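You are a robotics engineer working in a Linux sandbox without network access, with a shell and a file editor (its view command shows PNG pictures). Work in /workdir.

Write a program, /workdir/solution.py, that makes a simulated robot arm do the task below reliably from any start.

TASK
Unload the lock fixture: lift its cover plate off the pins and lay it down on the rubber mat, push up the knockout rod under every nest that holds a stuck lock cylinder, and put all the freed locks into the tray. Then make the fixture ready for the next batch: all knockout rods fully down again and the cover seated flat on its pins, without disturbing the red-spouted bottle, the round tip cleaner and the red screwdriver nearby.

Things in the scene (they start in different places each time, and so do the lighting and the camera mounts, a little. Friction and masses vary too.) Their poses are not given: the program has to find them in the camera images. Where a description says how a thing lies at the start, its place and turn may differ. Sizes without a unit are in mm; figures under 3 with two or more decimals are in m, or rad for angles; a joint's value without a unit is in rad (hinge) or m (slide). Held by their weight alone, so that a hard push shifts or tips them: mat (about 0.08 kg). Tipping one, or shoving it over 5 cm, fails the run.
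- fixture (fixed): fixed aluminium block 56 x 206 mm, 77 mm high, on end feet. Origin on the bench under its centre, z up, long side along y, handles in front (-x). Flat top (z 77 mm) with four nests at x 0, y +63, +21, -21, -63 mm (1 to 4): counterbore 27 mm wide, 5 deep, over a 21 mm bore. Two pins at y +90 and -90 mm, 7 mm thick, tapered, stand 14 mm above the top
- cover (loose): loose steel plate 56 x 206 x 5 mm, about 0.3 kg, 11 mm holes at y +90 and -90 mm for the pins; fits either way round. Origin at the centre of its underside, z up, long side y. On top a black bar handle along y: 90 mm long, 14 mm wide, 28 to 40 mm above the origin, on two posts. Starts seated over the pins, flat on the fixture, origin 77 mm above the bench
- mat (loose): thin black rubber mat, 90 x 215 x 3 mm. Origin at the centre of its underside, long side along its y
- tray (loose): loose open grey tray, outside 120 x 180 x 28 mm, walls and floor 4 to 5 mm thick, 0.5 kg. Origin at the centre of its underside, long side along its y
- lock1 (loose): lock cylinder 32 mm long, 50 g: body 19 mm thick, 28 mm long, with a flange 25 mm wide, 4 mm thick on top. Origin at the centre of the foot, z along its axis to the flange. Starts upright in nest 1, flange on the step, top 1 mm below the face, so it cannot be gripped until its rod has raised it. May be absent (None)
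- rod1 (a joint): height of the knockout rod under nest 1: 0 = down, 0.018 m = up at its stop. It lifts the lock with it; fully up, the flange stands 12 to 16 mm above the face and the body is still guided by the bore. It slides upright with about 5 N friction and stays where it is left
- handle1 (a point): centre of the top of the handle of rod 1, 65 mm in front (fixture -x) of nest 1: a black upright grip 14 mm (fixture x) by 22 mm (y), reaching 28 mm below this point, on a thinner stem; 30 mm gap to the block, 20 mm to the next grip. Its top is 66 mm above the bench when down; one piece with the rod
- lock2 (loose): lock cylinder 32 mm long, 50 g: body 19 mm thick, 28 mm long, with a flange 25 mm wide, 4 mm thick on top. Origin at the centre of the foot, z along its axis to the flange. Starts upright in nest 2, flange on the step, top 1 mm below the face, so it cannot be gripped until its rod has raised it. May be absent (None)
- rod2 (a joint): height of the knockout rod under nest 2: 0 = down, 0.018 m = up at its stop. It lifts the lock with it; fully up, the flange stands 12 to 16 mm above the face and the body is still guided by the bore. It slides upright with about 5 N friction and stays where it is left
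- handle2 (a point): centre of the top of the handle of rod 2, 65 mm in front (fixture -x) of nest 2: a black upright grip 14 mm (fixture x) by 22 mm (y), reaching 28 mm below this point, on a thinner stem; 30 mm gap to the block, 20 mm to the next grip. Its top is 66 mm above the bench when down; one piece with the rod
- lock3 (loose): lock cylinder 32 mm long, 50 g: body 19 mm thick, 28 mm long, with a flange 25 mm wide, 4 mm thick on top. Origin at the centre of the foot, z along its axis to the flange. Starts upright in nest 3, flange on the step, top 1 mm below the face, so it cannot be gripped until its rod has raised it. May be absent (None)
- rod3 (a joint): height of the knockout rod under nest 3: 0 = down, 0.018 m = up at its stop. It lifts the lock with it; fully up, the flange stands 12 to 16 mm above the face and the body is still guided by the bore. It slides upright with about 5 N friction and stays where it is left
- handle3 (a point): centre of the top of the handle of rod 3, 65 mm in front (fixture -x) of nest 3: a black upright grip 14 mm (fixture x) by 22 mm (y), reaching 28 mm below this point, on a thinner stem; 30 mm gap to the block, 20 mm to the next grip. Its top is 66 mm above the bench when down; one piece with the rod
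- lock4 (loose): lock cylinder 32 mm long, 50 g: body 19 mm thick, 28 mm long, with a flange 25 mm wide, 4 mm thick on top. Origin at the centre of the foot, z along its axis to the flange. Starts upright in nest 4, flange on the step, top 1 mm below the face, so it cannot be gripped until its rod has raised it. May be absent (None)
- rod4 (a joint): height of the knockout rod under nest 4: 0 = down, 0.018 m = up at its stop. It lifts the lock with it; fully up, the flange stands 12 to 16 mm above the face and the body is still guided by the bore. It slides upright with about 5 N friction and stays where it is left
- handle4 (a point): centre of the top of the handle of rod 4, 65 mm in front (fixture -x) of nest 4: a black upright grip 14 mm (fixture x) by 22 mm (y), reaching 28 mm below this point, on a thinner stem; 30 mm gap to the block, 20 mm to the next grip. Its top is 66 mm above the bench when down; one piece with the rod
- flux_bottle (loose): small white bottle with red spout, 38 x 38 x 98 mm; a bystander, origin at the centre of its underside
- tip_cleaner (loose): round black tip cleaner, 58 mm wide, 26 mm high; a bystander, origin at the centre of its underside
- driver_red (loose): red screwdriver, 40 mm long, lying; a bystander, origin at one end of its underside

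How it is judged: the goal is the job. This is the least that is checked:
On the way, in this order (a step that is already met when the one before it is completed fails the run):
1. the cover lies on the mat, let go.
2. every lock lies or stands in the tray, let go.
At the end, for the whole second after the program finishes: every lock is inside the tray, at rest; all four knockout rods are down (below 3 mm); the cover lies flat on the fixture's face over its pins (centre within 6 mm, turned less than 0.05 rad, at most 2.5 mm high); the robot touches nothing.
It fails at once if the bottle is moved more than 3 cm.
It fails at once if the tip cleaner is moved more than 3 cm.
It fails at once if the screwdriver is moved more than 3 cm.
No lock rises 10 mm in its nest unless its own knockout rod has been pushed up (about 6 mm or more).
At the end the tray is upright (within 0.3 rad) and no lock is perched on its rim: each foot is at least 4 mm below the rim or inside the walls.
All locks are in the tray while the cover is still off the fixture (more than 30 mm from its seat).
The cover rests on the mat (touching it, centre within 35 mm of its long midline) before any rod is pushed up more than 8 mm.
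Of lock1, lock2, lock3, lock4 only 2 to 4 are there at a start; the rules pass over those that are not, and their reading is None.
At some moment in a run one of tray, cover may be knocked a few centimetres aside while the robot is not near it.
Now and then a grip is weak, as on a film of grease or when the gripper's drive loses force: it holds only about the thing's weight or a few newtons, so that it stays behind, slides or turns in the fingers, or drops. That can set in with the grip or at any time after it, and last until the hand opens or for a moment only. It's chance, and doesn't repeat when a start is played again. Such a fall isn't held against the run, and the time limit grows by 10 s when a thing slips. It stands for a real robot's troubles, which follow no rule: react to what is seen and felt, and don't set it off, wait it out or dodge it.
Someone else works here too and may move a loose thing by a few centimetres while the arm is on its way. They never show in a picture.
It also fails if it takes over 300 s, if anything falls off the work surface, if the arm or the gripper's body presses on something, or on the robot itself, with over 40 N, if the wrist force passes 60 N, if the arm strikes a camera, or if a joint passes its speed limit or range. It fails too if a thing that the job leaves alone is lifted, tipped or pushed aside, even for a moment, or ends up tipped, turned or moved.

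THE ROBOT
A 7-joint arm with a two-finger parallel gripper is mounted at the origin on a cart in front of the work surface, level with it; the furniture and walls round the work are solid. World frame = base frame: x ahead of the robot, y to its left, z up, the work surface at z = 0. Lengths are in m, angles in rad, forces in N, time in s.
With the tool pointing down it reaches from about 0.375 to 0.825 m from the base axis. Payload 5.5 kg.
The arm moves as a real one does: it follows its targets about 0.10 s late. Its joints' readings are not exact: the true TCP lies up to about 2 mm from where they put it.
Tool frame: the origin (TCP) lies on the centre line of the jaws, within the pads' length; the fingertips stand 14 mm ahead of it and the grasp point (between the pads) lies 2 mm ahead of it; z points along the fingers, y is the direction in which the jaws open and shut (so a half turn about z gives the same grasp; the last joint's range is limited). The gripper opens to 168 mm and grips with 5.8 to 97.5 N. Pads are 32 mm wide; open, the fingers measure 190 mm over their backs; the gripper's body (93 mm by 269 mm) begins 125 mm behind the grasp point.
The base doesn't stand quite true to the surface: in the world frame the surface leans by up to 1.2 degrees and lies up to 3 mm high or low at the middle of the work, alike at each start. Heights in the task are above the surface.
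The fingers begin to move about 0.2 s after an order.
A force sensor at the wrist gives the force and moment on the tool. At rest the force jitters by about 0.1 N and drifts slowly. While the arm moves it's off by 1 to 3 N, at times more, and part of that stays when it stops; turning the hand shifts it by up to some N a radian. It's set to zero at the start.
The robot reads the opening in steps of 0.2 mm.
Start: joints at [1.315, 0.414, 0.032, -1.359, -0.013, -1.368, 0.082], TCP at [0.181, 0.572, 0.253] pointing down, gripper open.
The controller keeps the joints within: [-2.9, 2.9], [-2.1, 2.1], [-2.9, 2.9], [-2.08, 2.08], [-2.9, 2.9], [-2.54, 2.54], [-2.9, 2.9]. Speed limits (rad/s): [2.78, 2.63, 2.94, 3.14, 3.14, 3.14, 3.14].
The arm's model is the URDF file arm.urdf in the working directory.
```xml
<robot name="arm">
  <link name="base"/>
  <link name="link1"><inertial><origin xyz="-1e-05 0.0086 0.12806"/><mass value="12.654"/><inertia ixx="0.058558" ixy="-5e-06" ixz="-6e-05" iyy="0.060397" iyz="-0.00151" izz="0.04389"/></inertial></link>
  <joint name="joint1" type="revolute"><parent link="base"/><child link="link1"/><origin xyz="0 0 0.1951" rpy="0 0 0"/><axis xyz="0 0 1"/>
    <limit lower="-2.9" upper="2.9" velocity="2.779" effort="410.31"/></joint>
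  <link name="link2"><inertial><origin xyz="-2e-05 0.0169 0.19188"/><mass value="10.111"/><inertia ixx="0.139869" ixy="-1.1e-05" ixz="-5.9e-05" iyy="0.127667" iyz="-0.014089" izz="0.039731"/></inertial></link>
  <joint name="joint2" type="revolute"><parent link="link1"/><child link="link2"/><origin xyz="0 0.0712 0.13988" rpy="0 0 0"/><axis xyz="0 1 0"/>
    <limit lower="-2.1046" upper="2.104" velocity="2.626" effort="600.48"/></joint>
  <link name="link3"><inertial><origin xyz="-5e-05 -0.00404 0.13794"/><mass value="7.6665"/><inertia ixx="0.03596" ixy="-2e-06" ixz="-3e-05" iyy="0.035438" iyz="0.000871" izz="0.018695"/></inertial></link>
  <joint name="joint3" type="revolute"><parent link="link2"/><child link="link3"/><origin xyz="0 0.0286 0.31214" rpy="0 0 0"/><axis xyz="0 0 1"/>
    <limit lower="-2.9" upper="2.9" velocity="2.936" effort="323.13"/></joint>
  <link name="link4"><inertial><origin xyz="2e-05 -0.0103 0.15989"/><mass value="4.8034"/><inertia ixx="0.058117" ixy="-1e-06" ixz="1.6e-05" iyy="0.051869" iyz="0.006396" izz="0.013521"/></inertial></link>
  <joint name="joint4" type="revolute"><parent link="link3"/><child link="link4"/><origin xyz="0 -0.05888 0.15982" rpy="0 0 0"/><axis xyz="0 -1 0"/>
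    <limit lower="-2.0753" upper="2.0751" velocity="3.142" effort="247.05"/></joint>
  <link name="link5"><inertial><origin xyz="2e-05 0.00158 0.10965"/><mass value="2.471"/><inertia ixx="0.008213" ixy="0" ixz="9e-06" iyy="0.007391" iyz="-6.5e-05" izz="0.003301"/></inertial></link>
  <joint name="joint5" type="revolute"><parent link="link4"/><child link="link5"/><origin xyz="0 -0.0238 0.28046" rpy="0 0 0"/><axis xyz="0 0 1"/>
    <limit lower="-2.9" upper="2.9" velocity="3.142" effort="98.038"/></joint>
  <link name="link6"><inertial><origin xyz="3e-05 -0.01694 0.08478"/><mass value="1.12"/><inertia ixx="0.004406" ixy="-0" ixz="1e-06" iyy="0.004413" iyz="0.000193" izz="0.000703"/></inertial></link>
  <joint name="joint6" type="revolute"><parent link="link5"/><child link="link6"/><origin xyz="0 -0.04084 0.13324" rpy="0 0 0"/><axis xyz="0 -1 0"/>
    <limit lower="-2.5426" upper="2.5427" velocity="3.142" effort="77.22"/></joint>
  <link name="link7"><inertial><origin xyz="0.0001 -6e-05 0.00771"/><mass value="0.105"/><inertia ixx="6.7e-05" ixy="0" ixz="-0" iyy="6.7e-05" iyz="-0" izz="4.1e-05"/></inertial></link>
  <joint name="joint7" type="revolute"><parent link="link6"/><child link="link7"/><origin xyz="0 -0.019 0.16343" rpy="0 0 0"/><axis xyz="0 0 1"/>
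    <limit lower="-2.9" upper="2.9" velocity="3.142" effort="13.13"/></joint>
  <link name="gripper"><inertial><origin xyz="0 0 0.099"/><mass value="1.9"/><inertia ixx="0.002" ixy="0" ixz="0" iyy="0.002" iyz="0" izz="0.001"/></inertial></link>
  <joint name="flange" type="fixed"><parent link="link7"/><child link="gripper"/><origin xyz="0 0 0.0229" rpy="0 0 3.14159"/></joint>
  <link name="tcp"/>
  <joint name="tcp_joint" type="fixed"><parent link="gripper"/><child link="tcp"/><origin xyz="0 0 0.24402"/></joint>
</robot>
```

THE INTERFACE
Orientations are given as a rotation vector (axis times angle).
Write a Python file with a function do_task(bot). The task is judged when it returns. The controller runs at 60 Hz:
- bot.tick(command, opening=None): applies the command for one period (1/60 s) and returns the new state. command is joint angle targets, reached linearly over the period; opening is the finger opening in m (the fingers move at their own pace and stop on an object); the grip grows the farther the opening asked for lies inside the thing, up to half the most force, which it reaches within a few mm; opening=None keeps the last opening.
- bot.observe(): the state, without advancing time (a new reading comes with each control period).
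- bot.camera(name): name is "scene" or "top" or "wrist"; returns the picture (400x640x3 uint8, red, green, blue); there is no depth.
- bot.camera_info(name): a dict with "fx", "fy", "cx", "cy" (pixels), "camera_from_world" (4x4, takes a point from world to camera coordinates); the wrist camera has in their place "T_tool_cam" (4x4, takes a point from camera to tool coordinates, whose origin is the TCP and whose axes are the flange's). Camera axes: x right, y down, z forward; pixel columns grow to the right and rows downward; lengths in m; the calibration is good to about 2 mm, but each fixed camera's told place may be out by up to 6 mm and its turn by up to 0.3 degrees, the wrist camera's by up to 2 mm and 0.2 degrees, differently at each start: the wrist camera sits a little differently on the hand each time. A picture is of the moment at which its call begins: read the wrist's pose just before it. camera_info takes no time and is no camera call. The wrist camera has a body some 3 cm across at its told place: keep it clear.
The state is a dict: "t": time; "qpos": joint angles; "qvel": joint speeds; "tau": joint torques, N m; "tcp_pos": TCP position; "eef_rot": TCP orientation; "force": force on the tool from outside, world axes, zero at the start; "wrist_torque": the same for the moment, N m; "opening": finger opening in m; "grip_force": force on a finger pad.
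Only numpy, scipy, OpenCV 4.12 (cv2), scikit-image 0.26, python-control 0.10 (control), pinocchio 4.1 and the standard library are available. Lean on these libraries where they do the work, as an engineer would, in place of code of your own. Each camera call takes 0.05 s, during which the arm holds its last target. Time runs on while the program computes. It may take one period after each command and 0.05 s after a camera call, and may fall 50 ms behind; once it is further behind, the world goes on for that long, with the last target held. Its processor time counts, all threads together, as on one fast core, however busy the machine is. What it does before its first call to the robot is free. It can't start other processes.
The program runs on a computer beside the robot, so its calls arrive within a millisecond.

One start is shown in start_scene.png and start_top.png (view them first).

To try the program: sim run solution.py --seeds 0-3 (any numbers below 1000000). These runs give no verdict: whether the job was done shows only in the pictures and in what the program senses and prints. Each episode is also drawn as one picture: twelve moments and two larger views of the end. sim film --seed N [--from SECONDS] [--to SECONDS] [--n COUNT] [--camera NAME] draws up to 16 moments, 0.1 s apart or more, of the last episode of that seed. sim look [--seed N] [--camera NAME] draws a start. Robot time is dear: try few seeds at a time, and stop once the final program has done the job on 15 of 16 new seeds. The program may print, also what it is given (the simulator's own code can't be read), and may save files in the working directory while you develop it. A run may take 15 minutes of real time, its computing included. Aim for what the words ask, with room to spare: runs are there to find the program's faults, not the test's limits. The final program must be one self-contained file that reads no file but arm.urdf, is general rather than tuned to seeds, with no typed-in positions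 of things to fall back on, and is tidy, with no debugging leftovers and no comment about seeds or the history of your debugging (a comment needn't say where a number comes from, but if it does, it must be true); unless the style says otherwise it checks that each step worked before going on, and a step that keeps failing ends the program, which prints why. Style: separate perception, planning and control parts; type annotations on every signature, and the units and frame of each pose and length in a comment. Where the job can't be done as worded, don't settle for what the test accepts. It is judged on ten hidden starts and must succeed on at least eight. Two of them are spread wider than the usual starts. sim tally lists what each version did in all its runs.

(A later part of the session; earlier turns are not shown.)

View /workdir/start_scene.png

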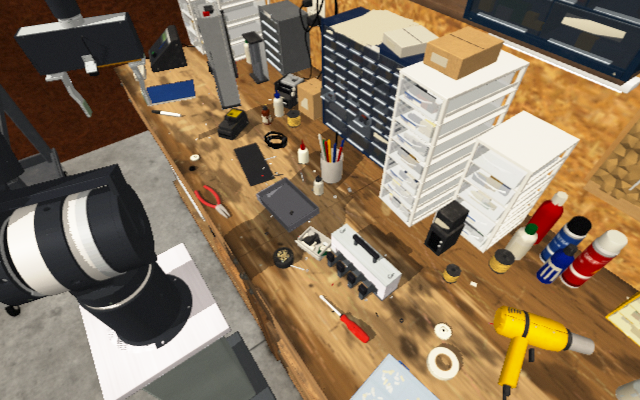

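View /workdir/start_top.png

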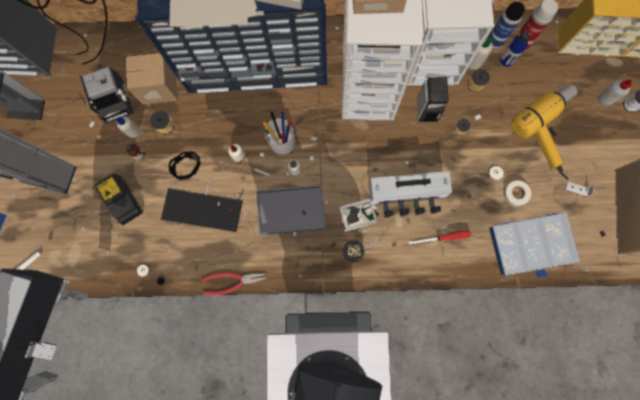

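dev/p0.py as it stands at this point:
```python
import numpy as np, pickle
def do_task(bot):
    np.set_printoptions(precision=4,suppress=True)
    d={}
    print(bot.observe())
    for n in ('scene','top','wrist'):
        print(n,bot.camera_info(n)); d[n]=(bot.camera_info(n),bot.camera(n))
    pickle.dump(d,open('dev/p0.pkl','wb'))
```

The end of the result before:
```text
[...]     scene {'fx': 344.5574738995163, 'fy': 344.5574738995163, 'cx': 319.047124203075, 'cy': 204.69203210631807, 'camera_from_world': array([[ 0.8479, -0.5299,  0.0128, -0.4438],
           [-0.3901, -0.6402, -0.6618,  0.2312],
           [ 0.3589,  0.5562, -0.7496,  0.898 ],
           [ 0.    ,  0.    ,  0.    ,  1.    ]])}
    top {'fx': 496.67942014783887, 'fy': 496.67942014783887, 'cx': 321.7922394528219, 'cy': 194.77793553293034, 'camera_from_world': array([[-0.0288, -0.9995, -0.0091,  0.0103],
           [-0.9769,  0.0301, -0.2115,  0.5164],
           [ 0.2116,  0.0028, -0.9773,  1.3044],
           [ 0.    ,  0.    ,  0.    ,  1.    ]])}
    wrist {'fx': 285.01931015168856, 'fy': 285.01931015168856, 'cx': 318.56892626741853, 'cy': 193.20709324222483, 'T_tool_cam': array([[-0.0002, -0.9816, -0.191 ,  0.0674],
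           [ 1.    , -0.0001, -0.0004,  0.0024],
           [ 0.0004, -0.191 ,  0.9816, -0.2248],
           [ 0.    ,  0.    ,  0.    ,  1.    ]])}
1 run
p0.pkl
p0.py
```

```bash
cd /workdir; cat > dev/r.py <<'E'
import pickle,numpy as np,cv2
d=pickle.load(open('dev/p0.pkl','rb'))
def rect(n,z):
    ci,im=d[n];T=np.array(ci['camera_from_world'])
    X,Y=np.meshgrid(np.arange(1.0,0.2,-.001),np.arange(.6,-.6,-.001),indexing='ij')
    P=np.stack([X,Y,X*0+z],-1)@T[:3,:3].T+T[:3,3]
    o=cv2.remap(im,(P[...,0]/P[...,2]*ci['fx']+ci['cx']).astype('f4'),(P[...,1]/P[...,2]*ci['fy']+ci['cy']).astype('f4'),cv2.INTER_CUBIC)
    for i in range(0,800,100): cv2.line(o,(0,i),(1200,i),(0,255,0),1); cv2.putText(o,'%.1f'%(1-i/1000),(0,i+12),0,.5,(0,255,0))
    for i in range(0,1200,100): cv2.line(o,(i,0),(i,800),(0,255,0),1); cv2.putText(o,'%.1f'%(.6-i/1000),(i,790),0,.5,(0,255,0))
    print(np.linalg.inv(T)[:3,3])
    return o
cv2.imwrite('m.png',np.vstack([rect('top',0),rect('scene',0)])[...,::-1])
E
python dev/r.py; for s in $(seq 4 27); do sim look --seed $s --camera top >/dev/null; done; python -c "
import cv2,numpy as np
ims=[cv2.imread(f'pics/look_{i}.png')[90:310,100:560] for i in range(7,31)]
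cv2.imwrite('m2.png',np.vstack([np.hstack(ims[i:i+4]) for i in range(0,24,4)]))
"
```

View /workdir/m.png

View /workdir/m2.png

```text
[ 0.22868313 -0.00891009  1.38416514]
[ 0.14424907 -0.58665078  0.83181486]
```

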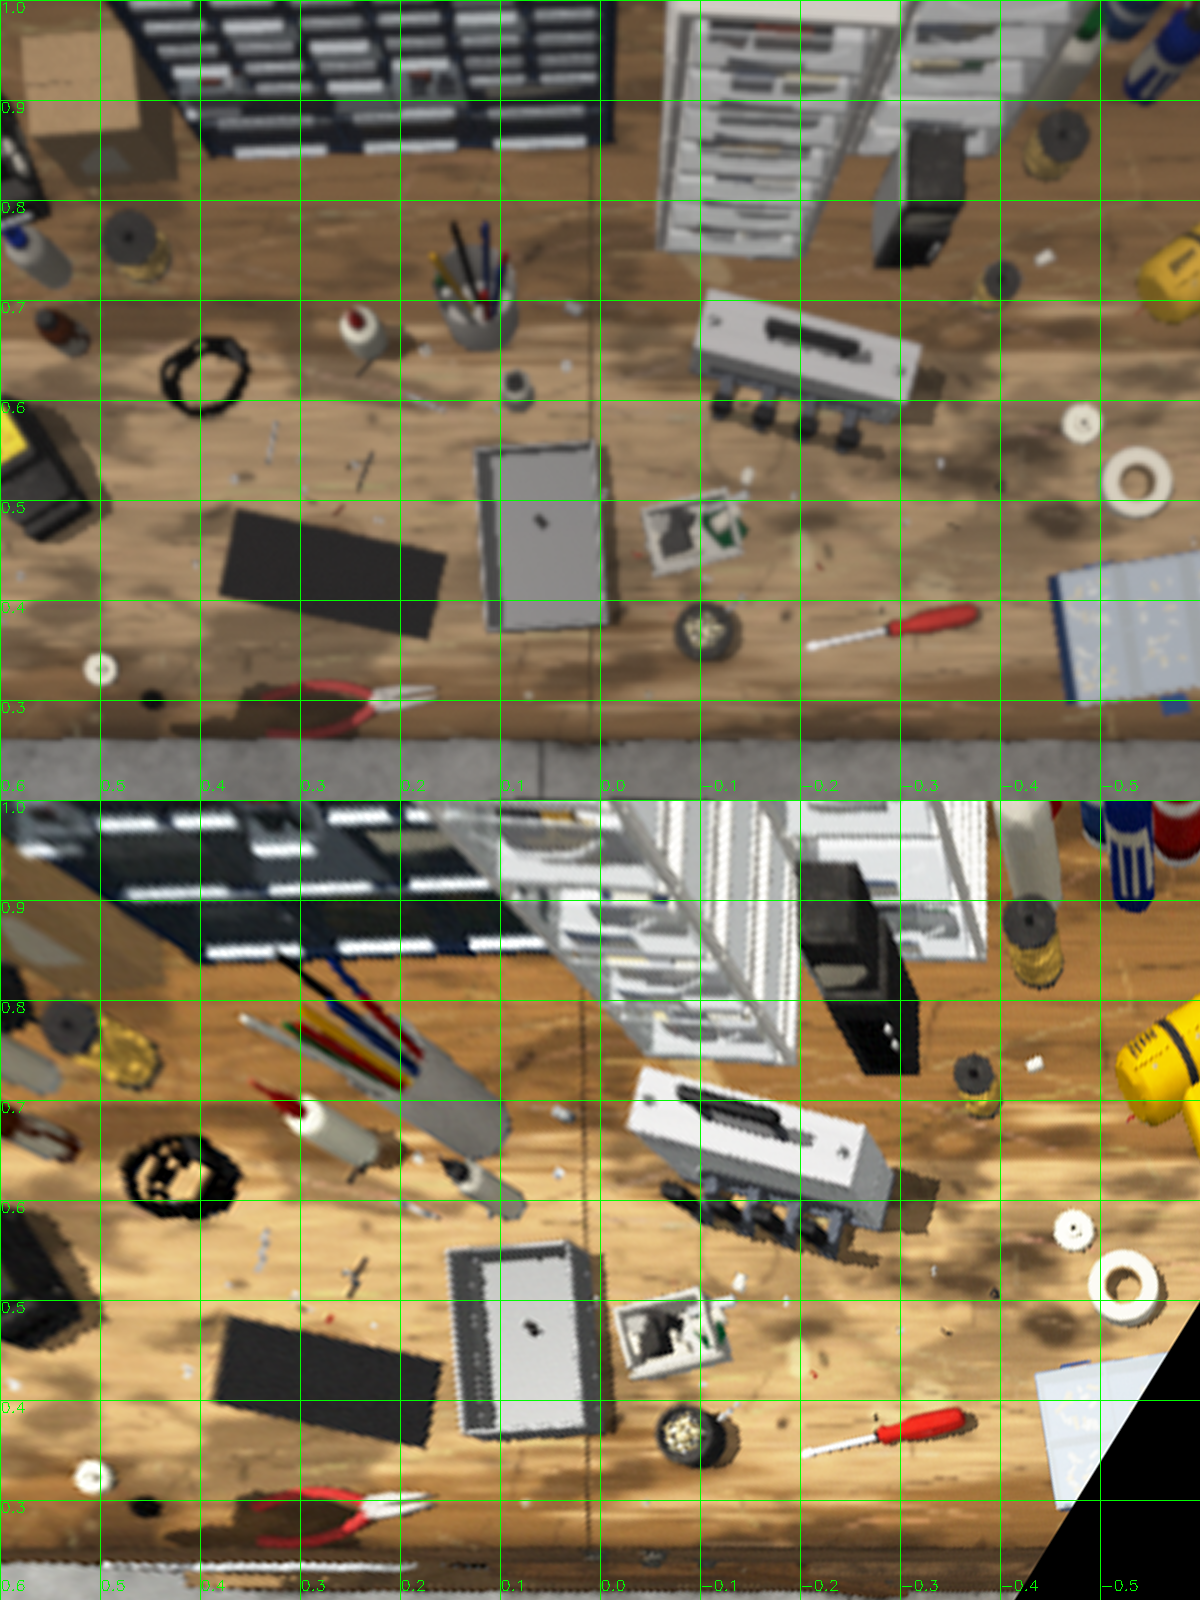

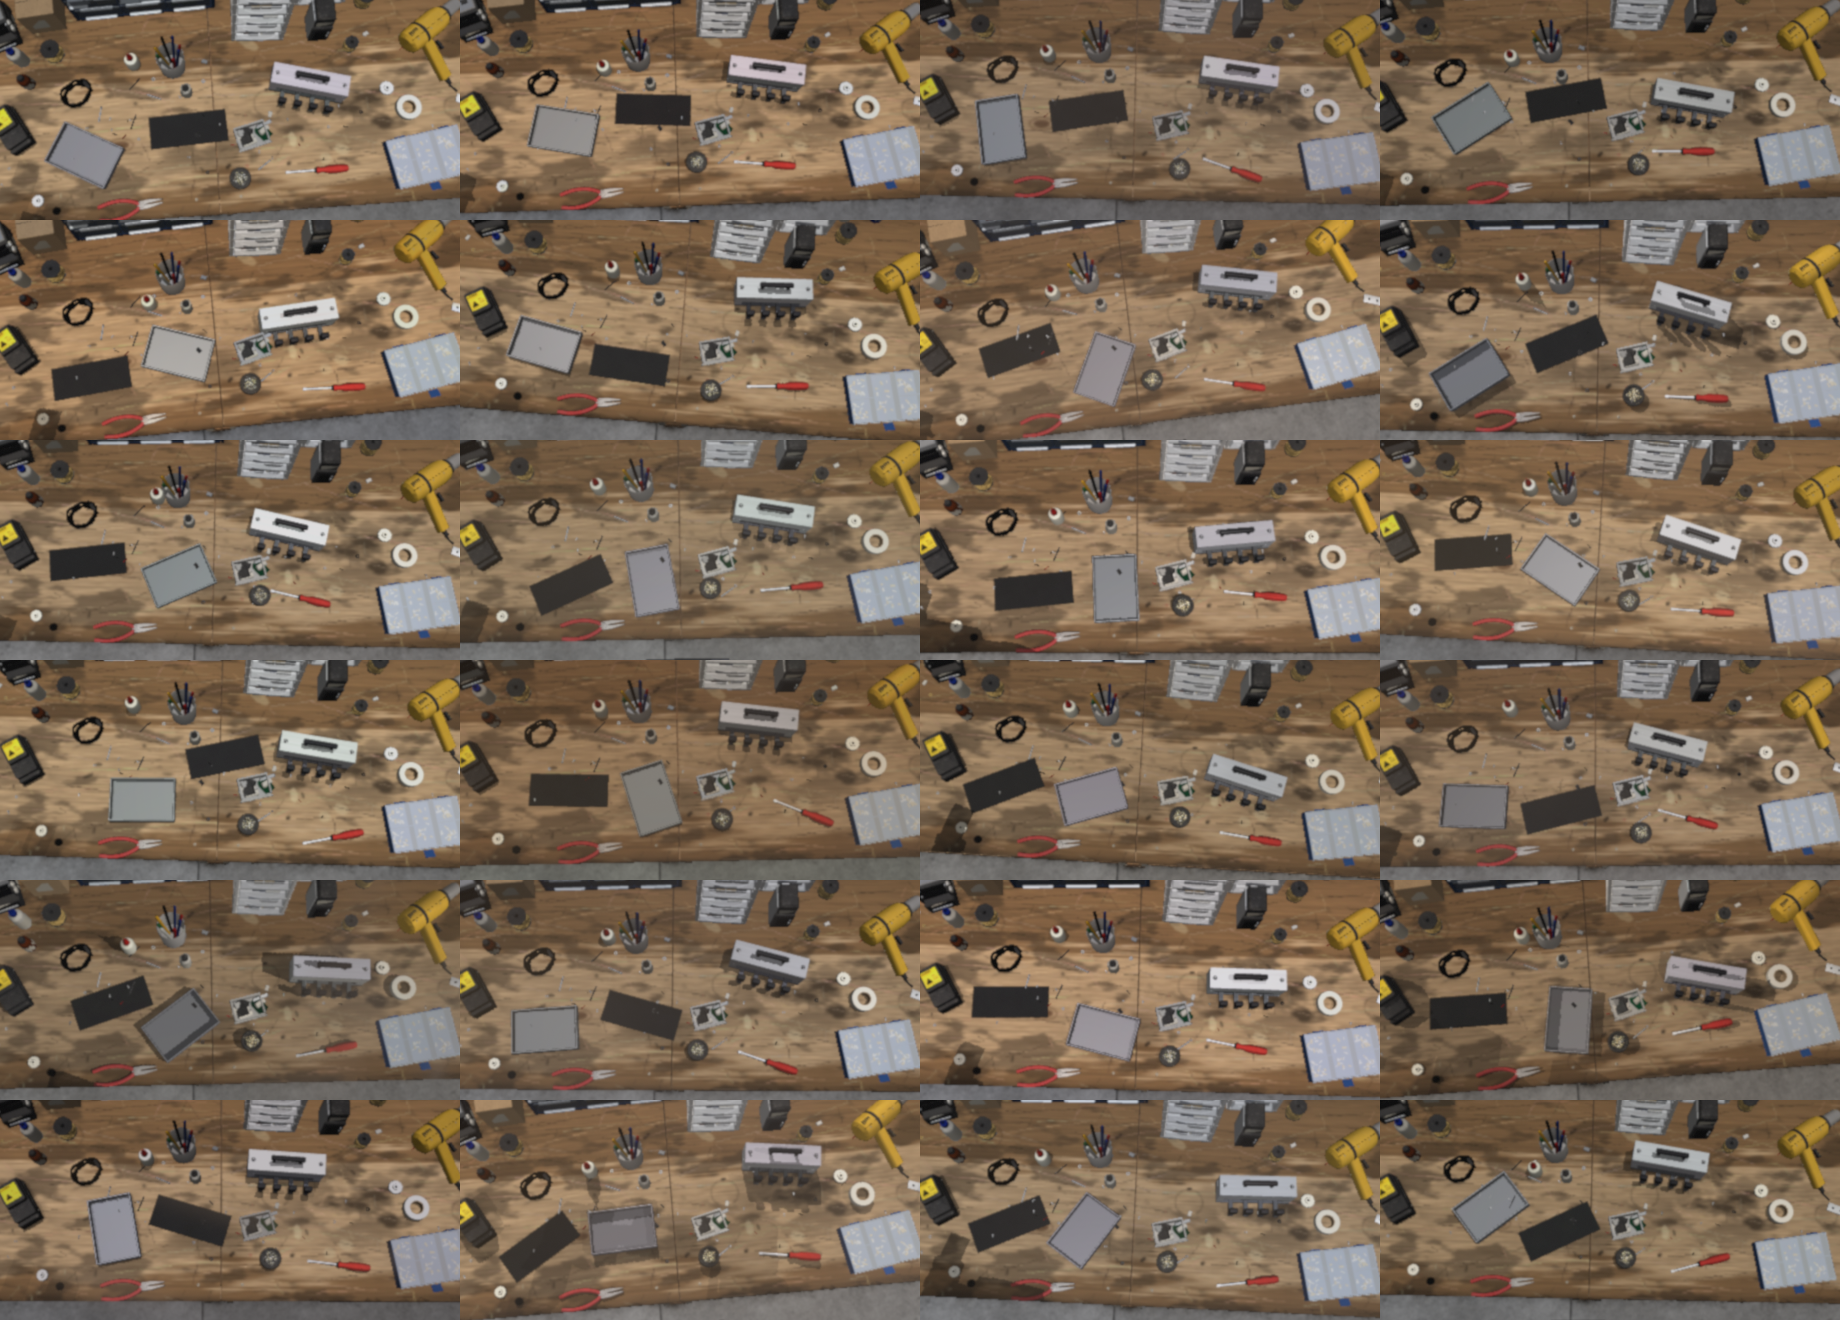

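```bash
cd /workdir; cat > dev/base.py <<'E'
import numpy as np, pickle, pinocchio as pin
from scipy.spatial.transform import Rotation as Rot
M=pin.buildModelFromUrdf('arm.urdf'); D=M.createData(); F=M.getFrameId('tcp')
def fk(q):
    pin.framesForwardKinematics(M,D,q); return D.oMf[F].homogeneous.copy()
def ik(T,q,q3=0.,n=30):
    q=q.copy(); q[2]=q3; idx=[0,1,3,4,5,6]
    for _ in range(n):
        C=fk(q); e=np.r_[T[:3,3]-C[:3,3],pin.log3(T[:3,:3]@C[:3,:3].T)]
        if np.abs(e).max()<1e-6:break
        J=pin.computeFrameJacobian(M,D,q,F,pin.LOCAL_WORLD_ALIGNED)[:,idx]
        d=np.linalg.solve(J.T@J+1e-6*np.eye(6),J.T@e); q[idx]+=d*min(1,.3/np.abs(d).max())
    return q
def hand(p,yaw,lean=0.,roll=0.):
    T=np.eye(4);T[:3,:3]=(Rot.from_euler('z',yaw)*Rot.from_euler('y',-lean)*Rot.from_euler('x',np.pi+roll)).as_matrix();T[:3,3]=p;return T
class A:
    def __init__(s,bot): s.b=bot; s.s=bot.observe(); s.q=np.array(s.s['qpos']); s.log=[]; s.shots=[]
    def tick(s,o=None): s.s=s.b.tick(s.q,o); s.log.append((s.q.copy(),s.s))
    def wait(s,t,o=None):
        for _ in range(int(t*60)): s.tick(o)
    def go(s,T,t,o=None,stop=None):
        T0=fk(s.q);q3=s.q[2];n=int(t*60);w=pin.log3(T[:3,:3]@T0[:3,:3].T)
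        for i in range(1,n+1):
            u=i/n;u=u**3*(10-15*u+6*u*u);X=np.eye(4);X[:3,:3]=pin.exp3(w*u)@T0[:3,:3];X[:3,3]=T0[:3,3]+(T[:3,3]-T0[:3,3])*u
            s.q=ik(X,s.q,q3*(1-u));s.tick(o)
            if stop and stop(s.s): return True
    def shot(s,name,cams=('wrist',)):
        s.wait(.35)
        for c in cams:
            st=s.b.observe(); s.shots.append((name,c,s.b.camera_info(c),fk(np.array(st['qpos'])),st,s.b.camera(c)))
    def save(s,f): pickle.dump((s.shots,s.log),open(f,'wb'))
E
cat > dev/t.py <<'E'
exec(open('dev/base.py').read())
np.set_printoptions(precision=2,suppress=True)
q0=np.array([0,.414,0,-1.36,0,-1.37,0])
for z in (.015,.035,.1,.15):
  for lean in (-.2,0,.2):
    r=[r for r in np.arange(.3,.7,.005) if ik(hand([r,0,z],0,lean),q0)[3]>-2.06]
    print(z,lean,r[0])
for q3 in (-.6,-.3,0,.3,.6): print(ik(hand([.45,.12,.035],0,0),q0,q3))
print(ik(hand([.5,-.25,.1],0,.4),q0))
E
python dev/t.py
cat dev/base.py > dev/p1.py; cat >> dev/p1.py <<'E'
def do_task(bot):
    a=A(bot); a.shot('start',('top','scene','wrist'))
    a.go(hand([.43,.28,.17],0),2); a.shot('mat')
    a.go(hand([.45,.06,.17],0),1.2); a.shot('tray')
    a.go(hand([.59,-.19,.17],-.23,.2),1.5); a.shot('fix',('wrist','scene','top'))
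    a.go(hand([.56,-.19,.14],-.23,.45),1); a.shot('fix2')
    a.go(hand([.53,-.19,.15],.7,0),1.2); a.shot('fix3')
    a.go(hand([.53,-.19,.15],-1.2,0),1.8); a.shot('fix4')
    a.wait(1.2,.03); a.shot('o30'); a.wait(.8,0.); a.shot('o0')
    a.go(hand([.36,-.40,.48],-.8,0),2,.04); a.shot('show',('scene',))
    a.go(hand([.36,-.40,.48],.7,0),1.5); a.shot('show2',('scene',))
    a.save('dev/p1.pkl')
E
python - <<'E'
exec(open('dev/base.py').read())
q=ik(hand([.36,-.40,.48],-.8,0),np.array([-.8,.414,0,-1.36,0,-1.37,0]));print(q);fk(q);print([D.oMi[i].translation.round(2) for i in range(1,8)])
E
```

```text
0.015 -0.2 0.36500000000000005
0.015 0 0.4500000000000001
0.015 0.2 0.5400000000000003
0.035 -0.2 0.36000000000000004
0.035 0 0.4450000000000001
0.035 0.2 0.5350000000000001
0.1 -0.2 0.335
0.1 0 0.4200000000000001
0.1 0.2 0.5100000000000002
0.15 -0.2 0.31
0.15 0 0.39000000000000007
0.15 0.2 0.48500000000000015
[ 0.79  0.63 -0.6  -1.82  0.47 -0.83 -0.04]
[ 0.59  0.49 -0.3  -1.91  0.2  -0.77  0.17]
[ 0.35  0.4   0.   -2.    0.   -0.74  0.35]
[ 0.11  0.34  0.3  -2.08 -0.15 -0.74  0.5 ]
[-0.14  0.31  0.6  -2.16 -0.25 -0.74  0.63]
[-0.55  0.26  0.   -2.04  0.42 -0.53 -0.88]
[-7.58513796e-01  3.06031159e-01  0.00000000e+00 -9.56957413e-01
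 -2.33316310e-10 -1.87860408e+00  4.14888580e-02]
[array([0. , 0. , 0.2]), array([0.05, 0.05, 0.33]), array([0.14, 0.01, 0.63]), array([ 0.13, -0.07,  0.79]), array([ 0.31, -0.27,  0.87]), array([ 0.37, -0.39,  0.91]), array([ 0.36, -0.4 ,  0.75])]
```

```bash
cd /workdir; cat > dev/t.py <<'E'
exec(open('dev/base.py').read())
np.set_printoptions(precision=2,suppress=True)
q0=np.array([0,.414,0,-1.36,0,-1.37,0])
for q3 in (0,-.4,-.8,-1.2,-1.5):
  for z in (.015,.1):
   o=[]
   for lean in (-.2,0,.2,.4):
    q=ik(hand([.7,0,z],0,lean),q0,q3,100)
    for r in np.arange(.7,.2,-.005):
        q=ik(hand([r,0,z],0,lean),q,q3)
        if q[3]<-2.04:break
    o.append(round(float(r),3))
   print(q3,z,o,q)
E
python dev/t.py; sed -i 's/hand(\[.56,-.19,.14\],-.23,.45)/hand([.61,-.19,.15],-.23,.45)/' dev/p1.py; sim run dev/p1.py --seeds 2
cat > dev/show.py <<'E'
import pickle,sys,cv2,numpy as np
sh=pickle.load(open(sys.argv[1],'rb'))[0]
ims=[]
for s in sh:
    im=s[-1][...,::-1].copy(); cv2.putText(im,s[0]+' '+s[1],(5,390),0,.6,(0,255,0),2); ims.append(im)
if len(sys.argv)>2: ims=eval('ims['+sys.argv[2]+']')
while len(ims)%3: ims.append(ims[0]*0)
cv2.imwrite('m.png',np.vstack([np.hstack(ims[i:i+3]) for i in range(0,len(ims),3)]))
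E
python dev/show.py dev/p1.pkl
```

View /workdir/m.png

```text
0 0.015 [0.37, 0.45, 0.54, 0.635] [ 0.09  0.5   0.   -2.05 -0.18 -0.19  0.26]
0 0.1 [0.34, 0.425, 0.515, 0.61] [ 0.1   0.31  0.   -2.05 -0.1  -0.39  0.18]
-0.4 0.015 [0.325, 0.405, 0.49, 0.56] [ 0.41  0.53 -0.4  -2.05  0.7  -0.25 -0.55]
-0.4 0.1 [0.3, 0.38, 0.47, 0.56] [ 0.45  0.34 -0.4  -2.04  0.25 -0.39 -0.11]
-0.8 0.015 [0.285, 0.36, 0.44, 0.515] [ 0.67  0.68 -0.8  -2.05  1.28 -0.45 -1.06]
-0.8 0.1 [0.265, 0.345, 0.43, 0.51] [ 0.78  0.44 -0.8  -2.05  0.66 -0.45 -0.46]
-1.2 0.015 [0.255, 0.33, 0.415, 0.5] [ 0.84  1.03 -1.2  -2.04  1.64 -0.86 -1.26]
-1.2 0.1 [0.235, 0.31, 0.395, 0.475] [ 0.99  0.7  -1.2  -2.05  1.18 -0.69 -0.9 ]
-1.5 0.015 [0.245, 0.325, 0.53, 0.615] [ 2.41 -1.19 -1.5  -2.05 -1.59 -1.36  1.37]
-1.5 0.1 [0.22, 0.295, 0.495, 0.595] [ 2.36 -0.88 -1.5  -2.04 -1.31 -1.2   1.32]
seed 2: ran (20.1 s)
  peaks (forces smoothed over 0.04 s; joint_speed as a share of its limit): {'wrist_N': 2.1, 'joint_speed': 0.62}; upsets: ['mat was moved 19 mm at 1.9 s']
seed 2 drawn, picture: /workdir/pics/film_2_2.png
1 run
```

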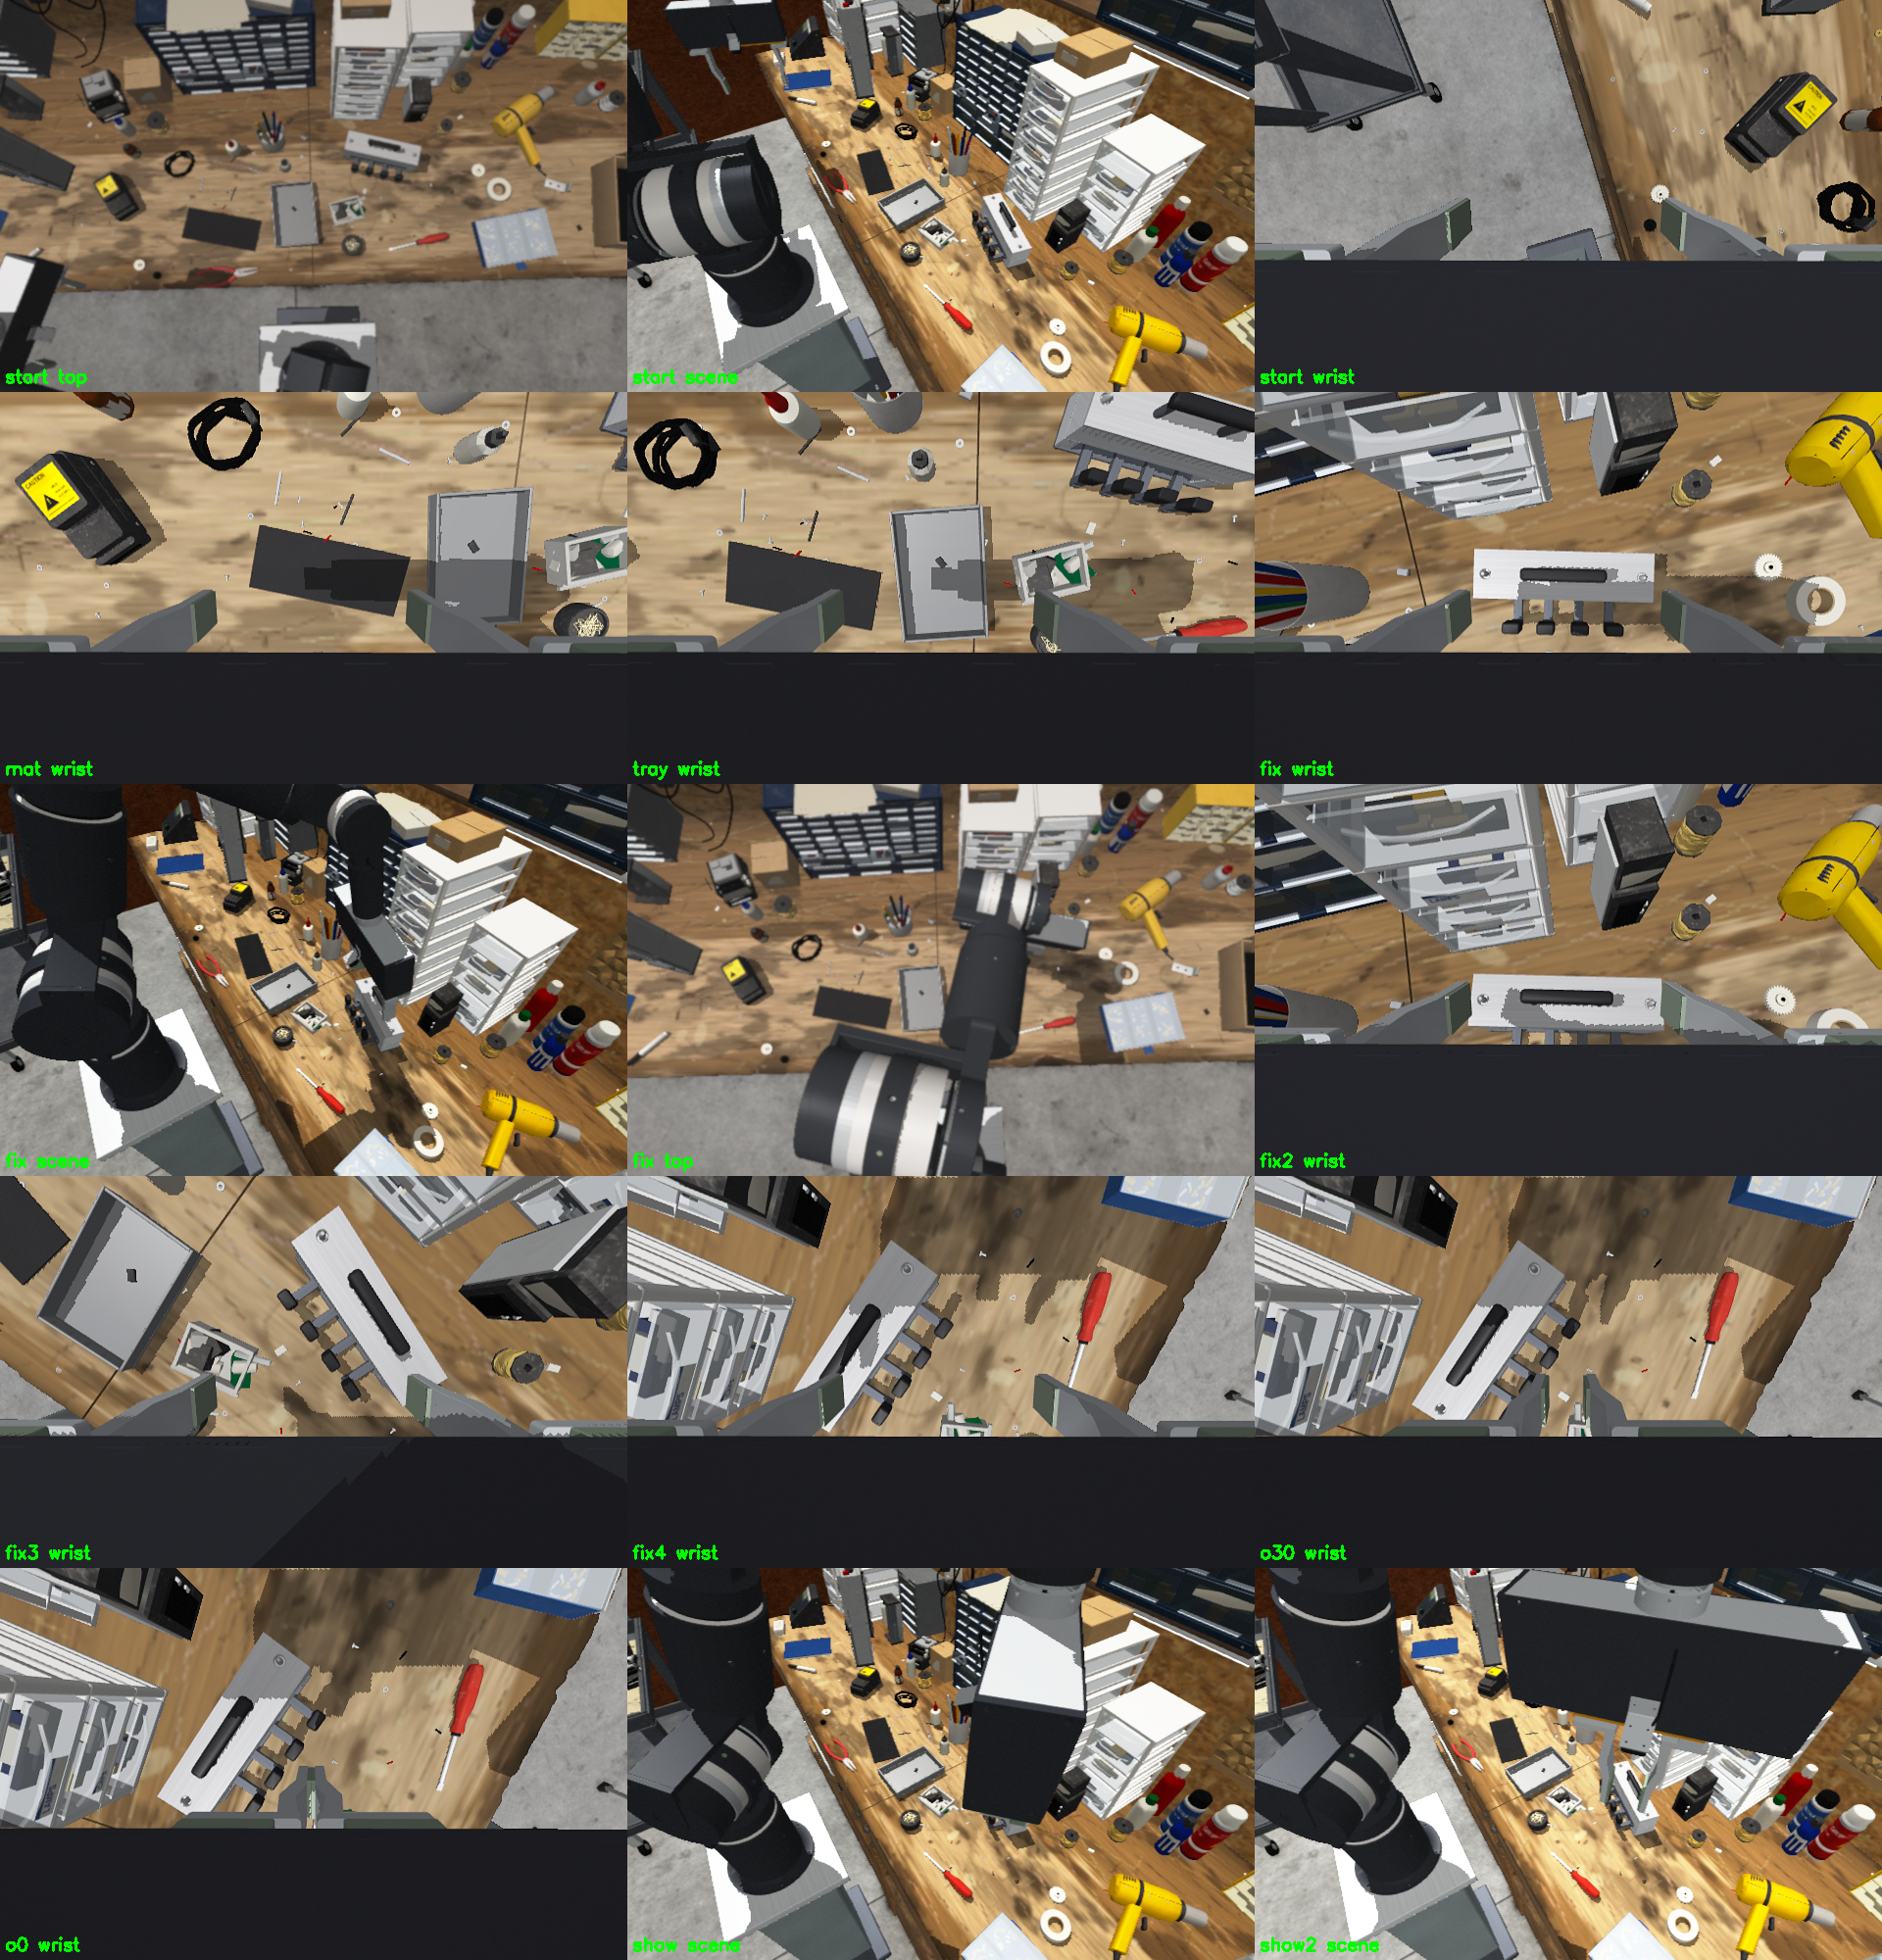

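```bash
cd /workdir; python - <<'E'
import pickle,cv2,numpy as np
np.set_printoptions(precision=4,suppress=True,linewidth=150)
sh,log=pickle.load(open('dev/p1.pkl','rb'))
z=lambda i,x,y,w,h,s:cv2.resize(sh[i][-1][y:y+h,x:x+w,::-1],None,fx=s,fy=s,interpolation=cv2.INTER_CUBIC)
cv2.imwrite('m.png',np.vstack([np.hstack([z(12,260,180,120,100,7),z(11,260,180,120,100,7)]),np.hstack([z(5,215,140,210,120,4),z(9,270,20,210,120,4)]),np.hstack([z(14,300,130,210,150,4),z(9,270,120,210,150,4)])]))
for s in sh: print(s[0],s[4]['tcp_pos'],s[3][:3,3],s[4]['force'],s[4]['opening'])
exec(open('dev/base.py').read())
for i in range(0,len(log),25): print(i,(fk(log[i][0])[:3,3]-log[i][1]['tcp_pos'])*1000,log[i][1]['force'],log[i][1]['opening'])
E
```

View /workdir/m.png

```text
start [0.1805 0.572  0.252 ] [0.1805 0.572  0.252 ] [ 0.0678 -0.1332 -0.0269] 0.167778
start [0.1805 0.572  0.252 ] [0.1805 0.572  0.252 ] [ 0.1443 -0.0942  0.0184] 0.167778
start [0.1805 0.5719 0.252 ] [0.1805 0.5719 0.252 ] [ 0.0461  0.1026 -0.0859] 0.167778
mat [0.4291 0.28   0.1698] [0.4291 0.28   0.1698] [-0.3558  0.012  -0.1473] 0.167778
tray [0.4501 0.0597 0.1699] [0.4501 0.0597 0.1699] [-0.0922  0.0059  0.2348] 0.167778
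fix [ 0.5899 -0.1896  0.1703] [ 0.5899 -0.1896  0.1703] [-0.3161  0.0198 -0.0657] 0.167778
fix [ 0.59   -0.1896  0.1704] [ 0.59   -0.1896  0.1704] [-0.506  -0.3489 -0.1143] 0.167778
fix [ 0.5901 -0.1896  0.1705] [ 0.5901 -0.1896  0.1705] [-0.3499 -0.2475  0.0521] 0.167778
fix2 [ 0.6104 -0.1905  0.1501] [ 0.6104 -0.1905  0.1501] [-0.5509 -0.2101 -0.1433] 0.167778
fix3 [ 0.5302 -0.1897  0.1505] [ 0.5302 -0.1897  0.1505] [-0.0639 -0.1322 -0.2073] 0.167778
fix4 [ 0.53   -0.1899  0.15  ] [ 0.53   -0.1899  0.15  ] [-0.5445 -0.2016  0.2852] 0.167778
o30 [ 0.5299 -0.19    0.1499] [ 0.5299 -0.19    0.1499] [-0.5591 -0.0058  0.3173] 0.030114000000000002
o0 [ 0.5299 -0.19    0.1499] [ 0.5299 -0.19    0.1499] [-0.2665 -0.0546  0.0099] 0.000478
show [ 0.3594 -0.4     0.4801] [ 0.3594 -0.4     0.4801] [-0.4079 -0.1278  0.0144] 0.039913000000000004
show2 [ 0.3597 -0.4002  0.48  ] [ 0.3597 -0.4002  0.48  ] [-0.0987 -0.265  -0.0802] 0.039913000000000004
0 [-0.0039  0.0047 -0.0008] [ 0.1     0.0739 -0.1201] 0.167778
25 [ 0.1648 -0.1923 -0.0582] [0.0632 0.0444 0.0149] 0.167778
50 [ 11.8468 -12.9949  -3.1965] [-0.8589  1.1865  0.7588] 0.167778
75 [ 21.3613 -24.4954  -7.4517] [ 0.3329 -0.558  -1.9003] 0.167778
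100 [ 18.0656 -20.5813  -7.1985] [ 1.0055 -0.6729 -1.2872] 0.167778
125 [ 4.4426 -5.3548 -4.8983] [-0.0101 -1.2877  0.2719] 0.167778
150 [ 0.9226 -0.0329  0.1693] [-0.4051 -0.1808 -0.2204] 0.167778
175 [ 0.3556 -9.8884  0.5338] [-0.1639  1.5485  0.3384] 0.167778
200 [  2.7954 -32.0404   0.5455] [0.3045 0.5983 0.0368] 0.167778
225 [ 0.3666 -6.4105  0.0685] [ 0.0812 -1.7543 -0.0901] 0.167778
250 [-0.113   0.526   0.1021] [-0.122  -0.1786  0.203 ] 0.167778
275 [  7.8126 -15.2235  -0.0219] [-0.6425  2.1684 -0.5587] 0.167778
300 [ 17.6386 -30.1624  -0.9875] [-0.0628  0.4034  0.2624] 0.167778
325 [ 11.067  -13.8666  -0.5532] [ 0.8014 -1.5123 -0.4263] 0.167778
350 [ 0.5895 -0.4234 -0.0005] [-0.2517  0.1258 -0.1596] 0.167778
375 [-0.618  -0.0934 -1.3023] [-1.3962 -0.2686 -0.5779] 0.167778
400 [ 2.3888  1.9437 -2.0114] [-0.5043  0.0332  0.4169] 0.167778
425 [1.4812 2.737  1.2777] [-0.7009 -0.2795 -0.4532] 0.167778
450 [-0.3131  0.2387 -0.0561] [-0.3278 -0.2552 -0.0556] 0.167778
475 [-10.2894  -3.7006  -2.3442] [ 0.025  -0.0864  0.1201] 0.167778
500 [-9.8857 -0.1839 -1.3715] [ 0.0009 -0.8713  0.6125] 0.167778
525 [-0.4421 -0.8563 -0.5264] [ 0.084  -0.1813 -0.304 ] 0.167778
550 [-0.0257 -0.1583  0.0072] [ 0.1538 -0.2246  0.0883] 0.167778
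575 [-0.0441 -0.1081 -0.0075] [ 0.174  -0.4626 -0.2215] 0.167778
600 [-0.0416 -0.1061 -0.0058] [ 0.177   0.2161 -0.1939] 0.167778
625 [-0.0433 -0.1067 -0.0062] [-0.5202 -0.1442  0.1444] 0.167778
650 [-0.0417 -0.1048 -0.0057] [-0.374  -0.0619  0.1603] 0.167778
675 [-0.0406 -0.1063 -0.0031] [-0.4099 -0.1458  0.1564] 0.167778
700 [-0.0001  0.0247 -0.1518] [-0.2781 -0.2173  0.0995] 0.104204
725 [0.078  0.0074 0.0917] [-0.4077 -0.1349  0.0048] 0.030831
750 [0.0777 0.0057 0.0934] [-0.317  -0.158  -0.1235] 0.030114000000000002
775 [0.0745 0.0067 0.0888] [-0.4551 -0.0568 -0.2082] 0.027485000000000002
800 [0.0809 0.009  0.0905] [-0.428  -0.1083 -0.0514] 0.000478
825 [0.0787 0.0048 0.0908] [-0.3904  0.0362 -0.0637] 0.000478
850 [-2.5391 -5.796   9.7142] [-0.185   0.7923 -1.2134] 0.020793000000000002
875 [-11.6292 -15.4396  24.1071] [-1.3867  1.2172 -1.2466] 0.039913000000000004
900 [-14.0947 -17.4772  26.6681] [0.2818 0.5517 0.2384] 0.039913000000000004
925 [-6.5578 -8.5983 10.4155] [-1.1    -0.1663  1.1436] 0.039913000000000004
950 [ 0.5087  0.0148 -1.1266] [-0.2485 -0.4511  0.2314] 0.039913000000000004
975 [ 0.3997  0.1143 -0.0941] [-0.2973 -0.2517 -0.0658] 0.039913000000000004
1000 [ 0.3216  0.1937 -0.0138] [-0.6498  0.5301  0.0325] 0.039913000000000004
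1025 [ 0.3162  0.1893 -0.0136] [-0.268  -0.6507  0.2278] 0.039913000000000004
1050 [ 0.3162  0.1915 -0.0128] [ 0.2953 -0.1861  0.1062] 0.039913000000000004
1075 [ 0.315   0.1932 -0.0134] [-0.0006  0.0002 -0.1045] 0.039913000000000004
```

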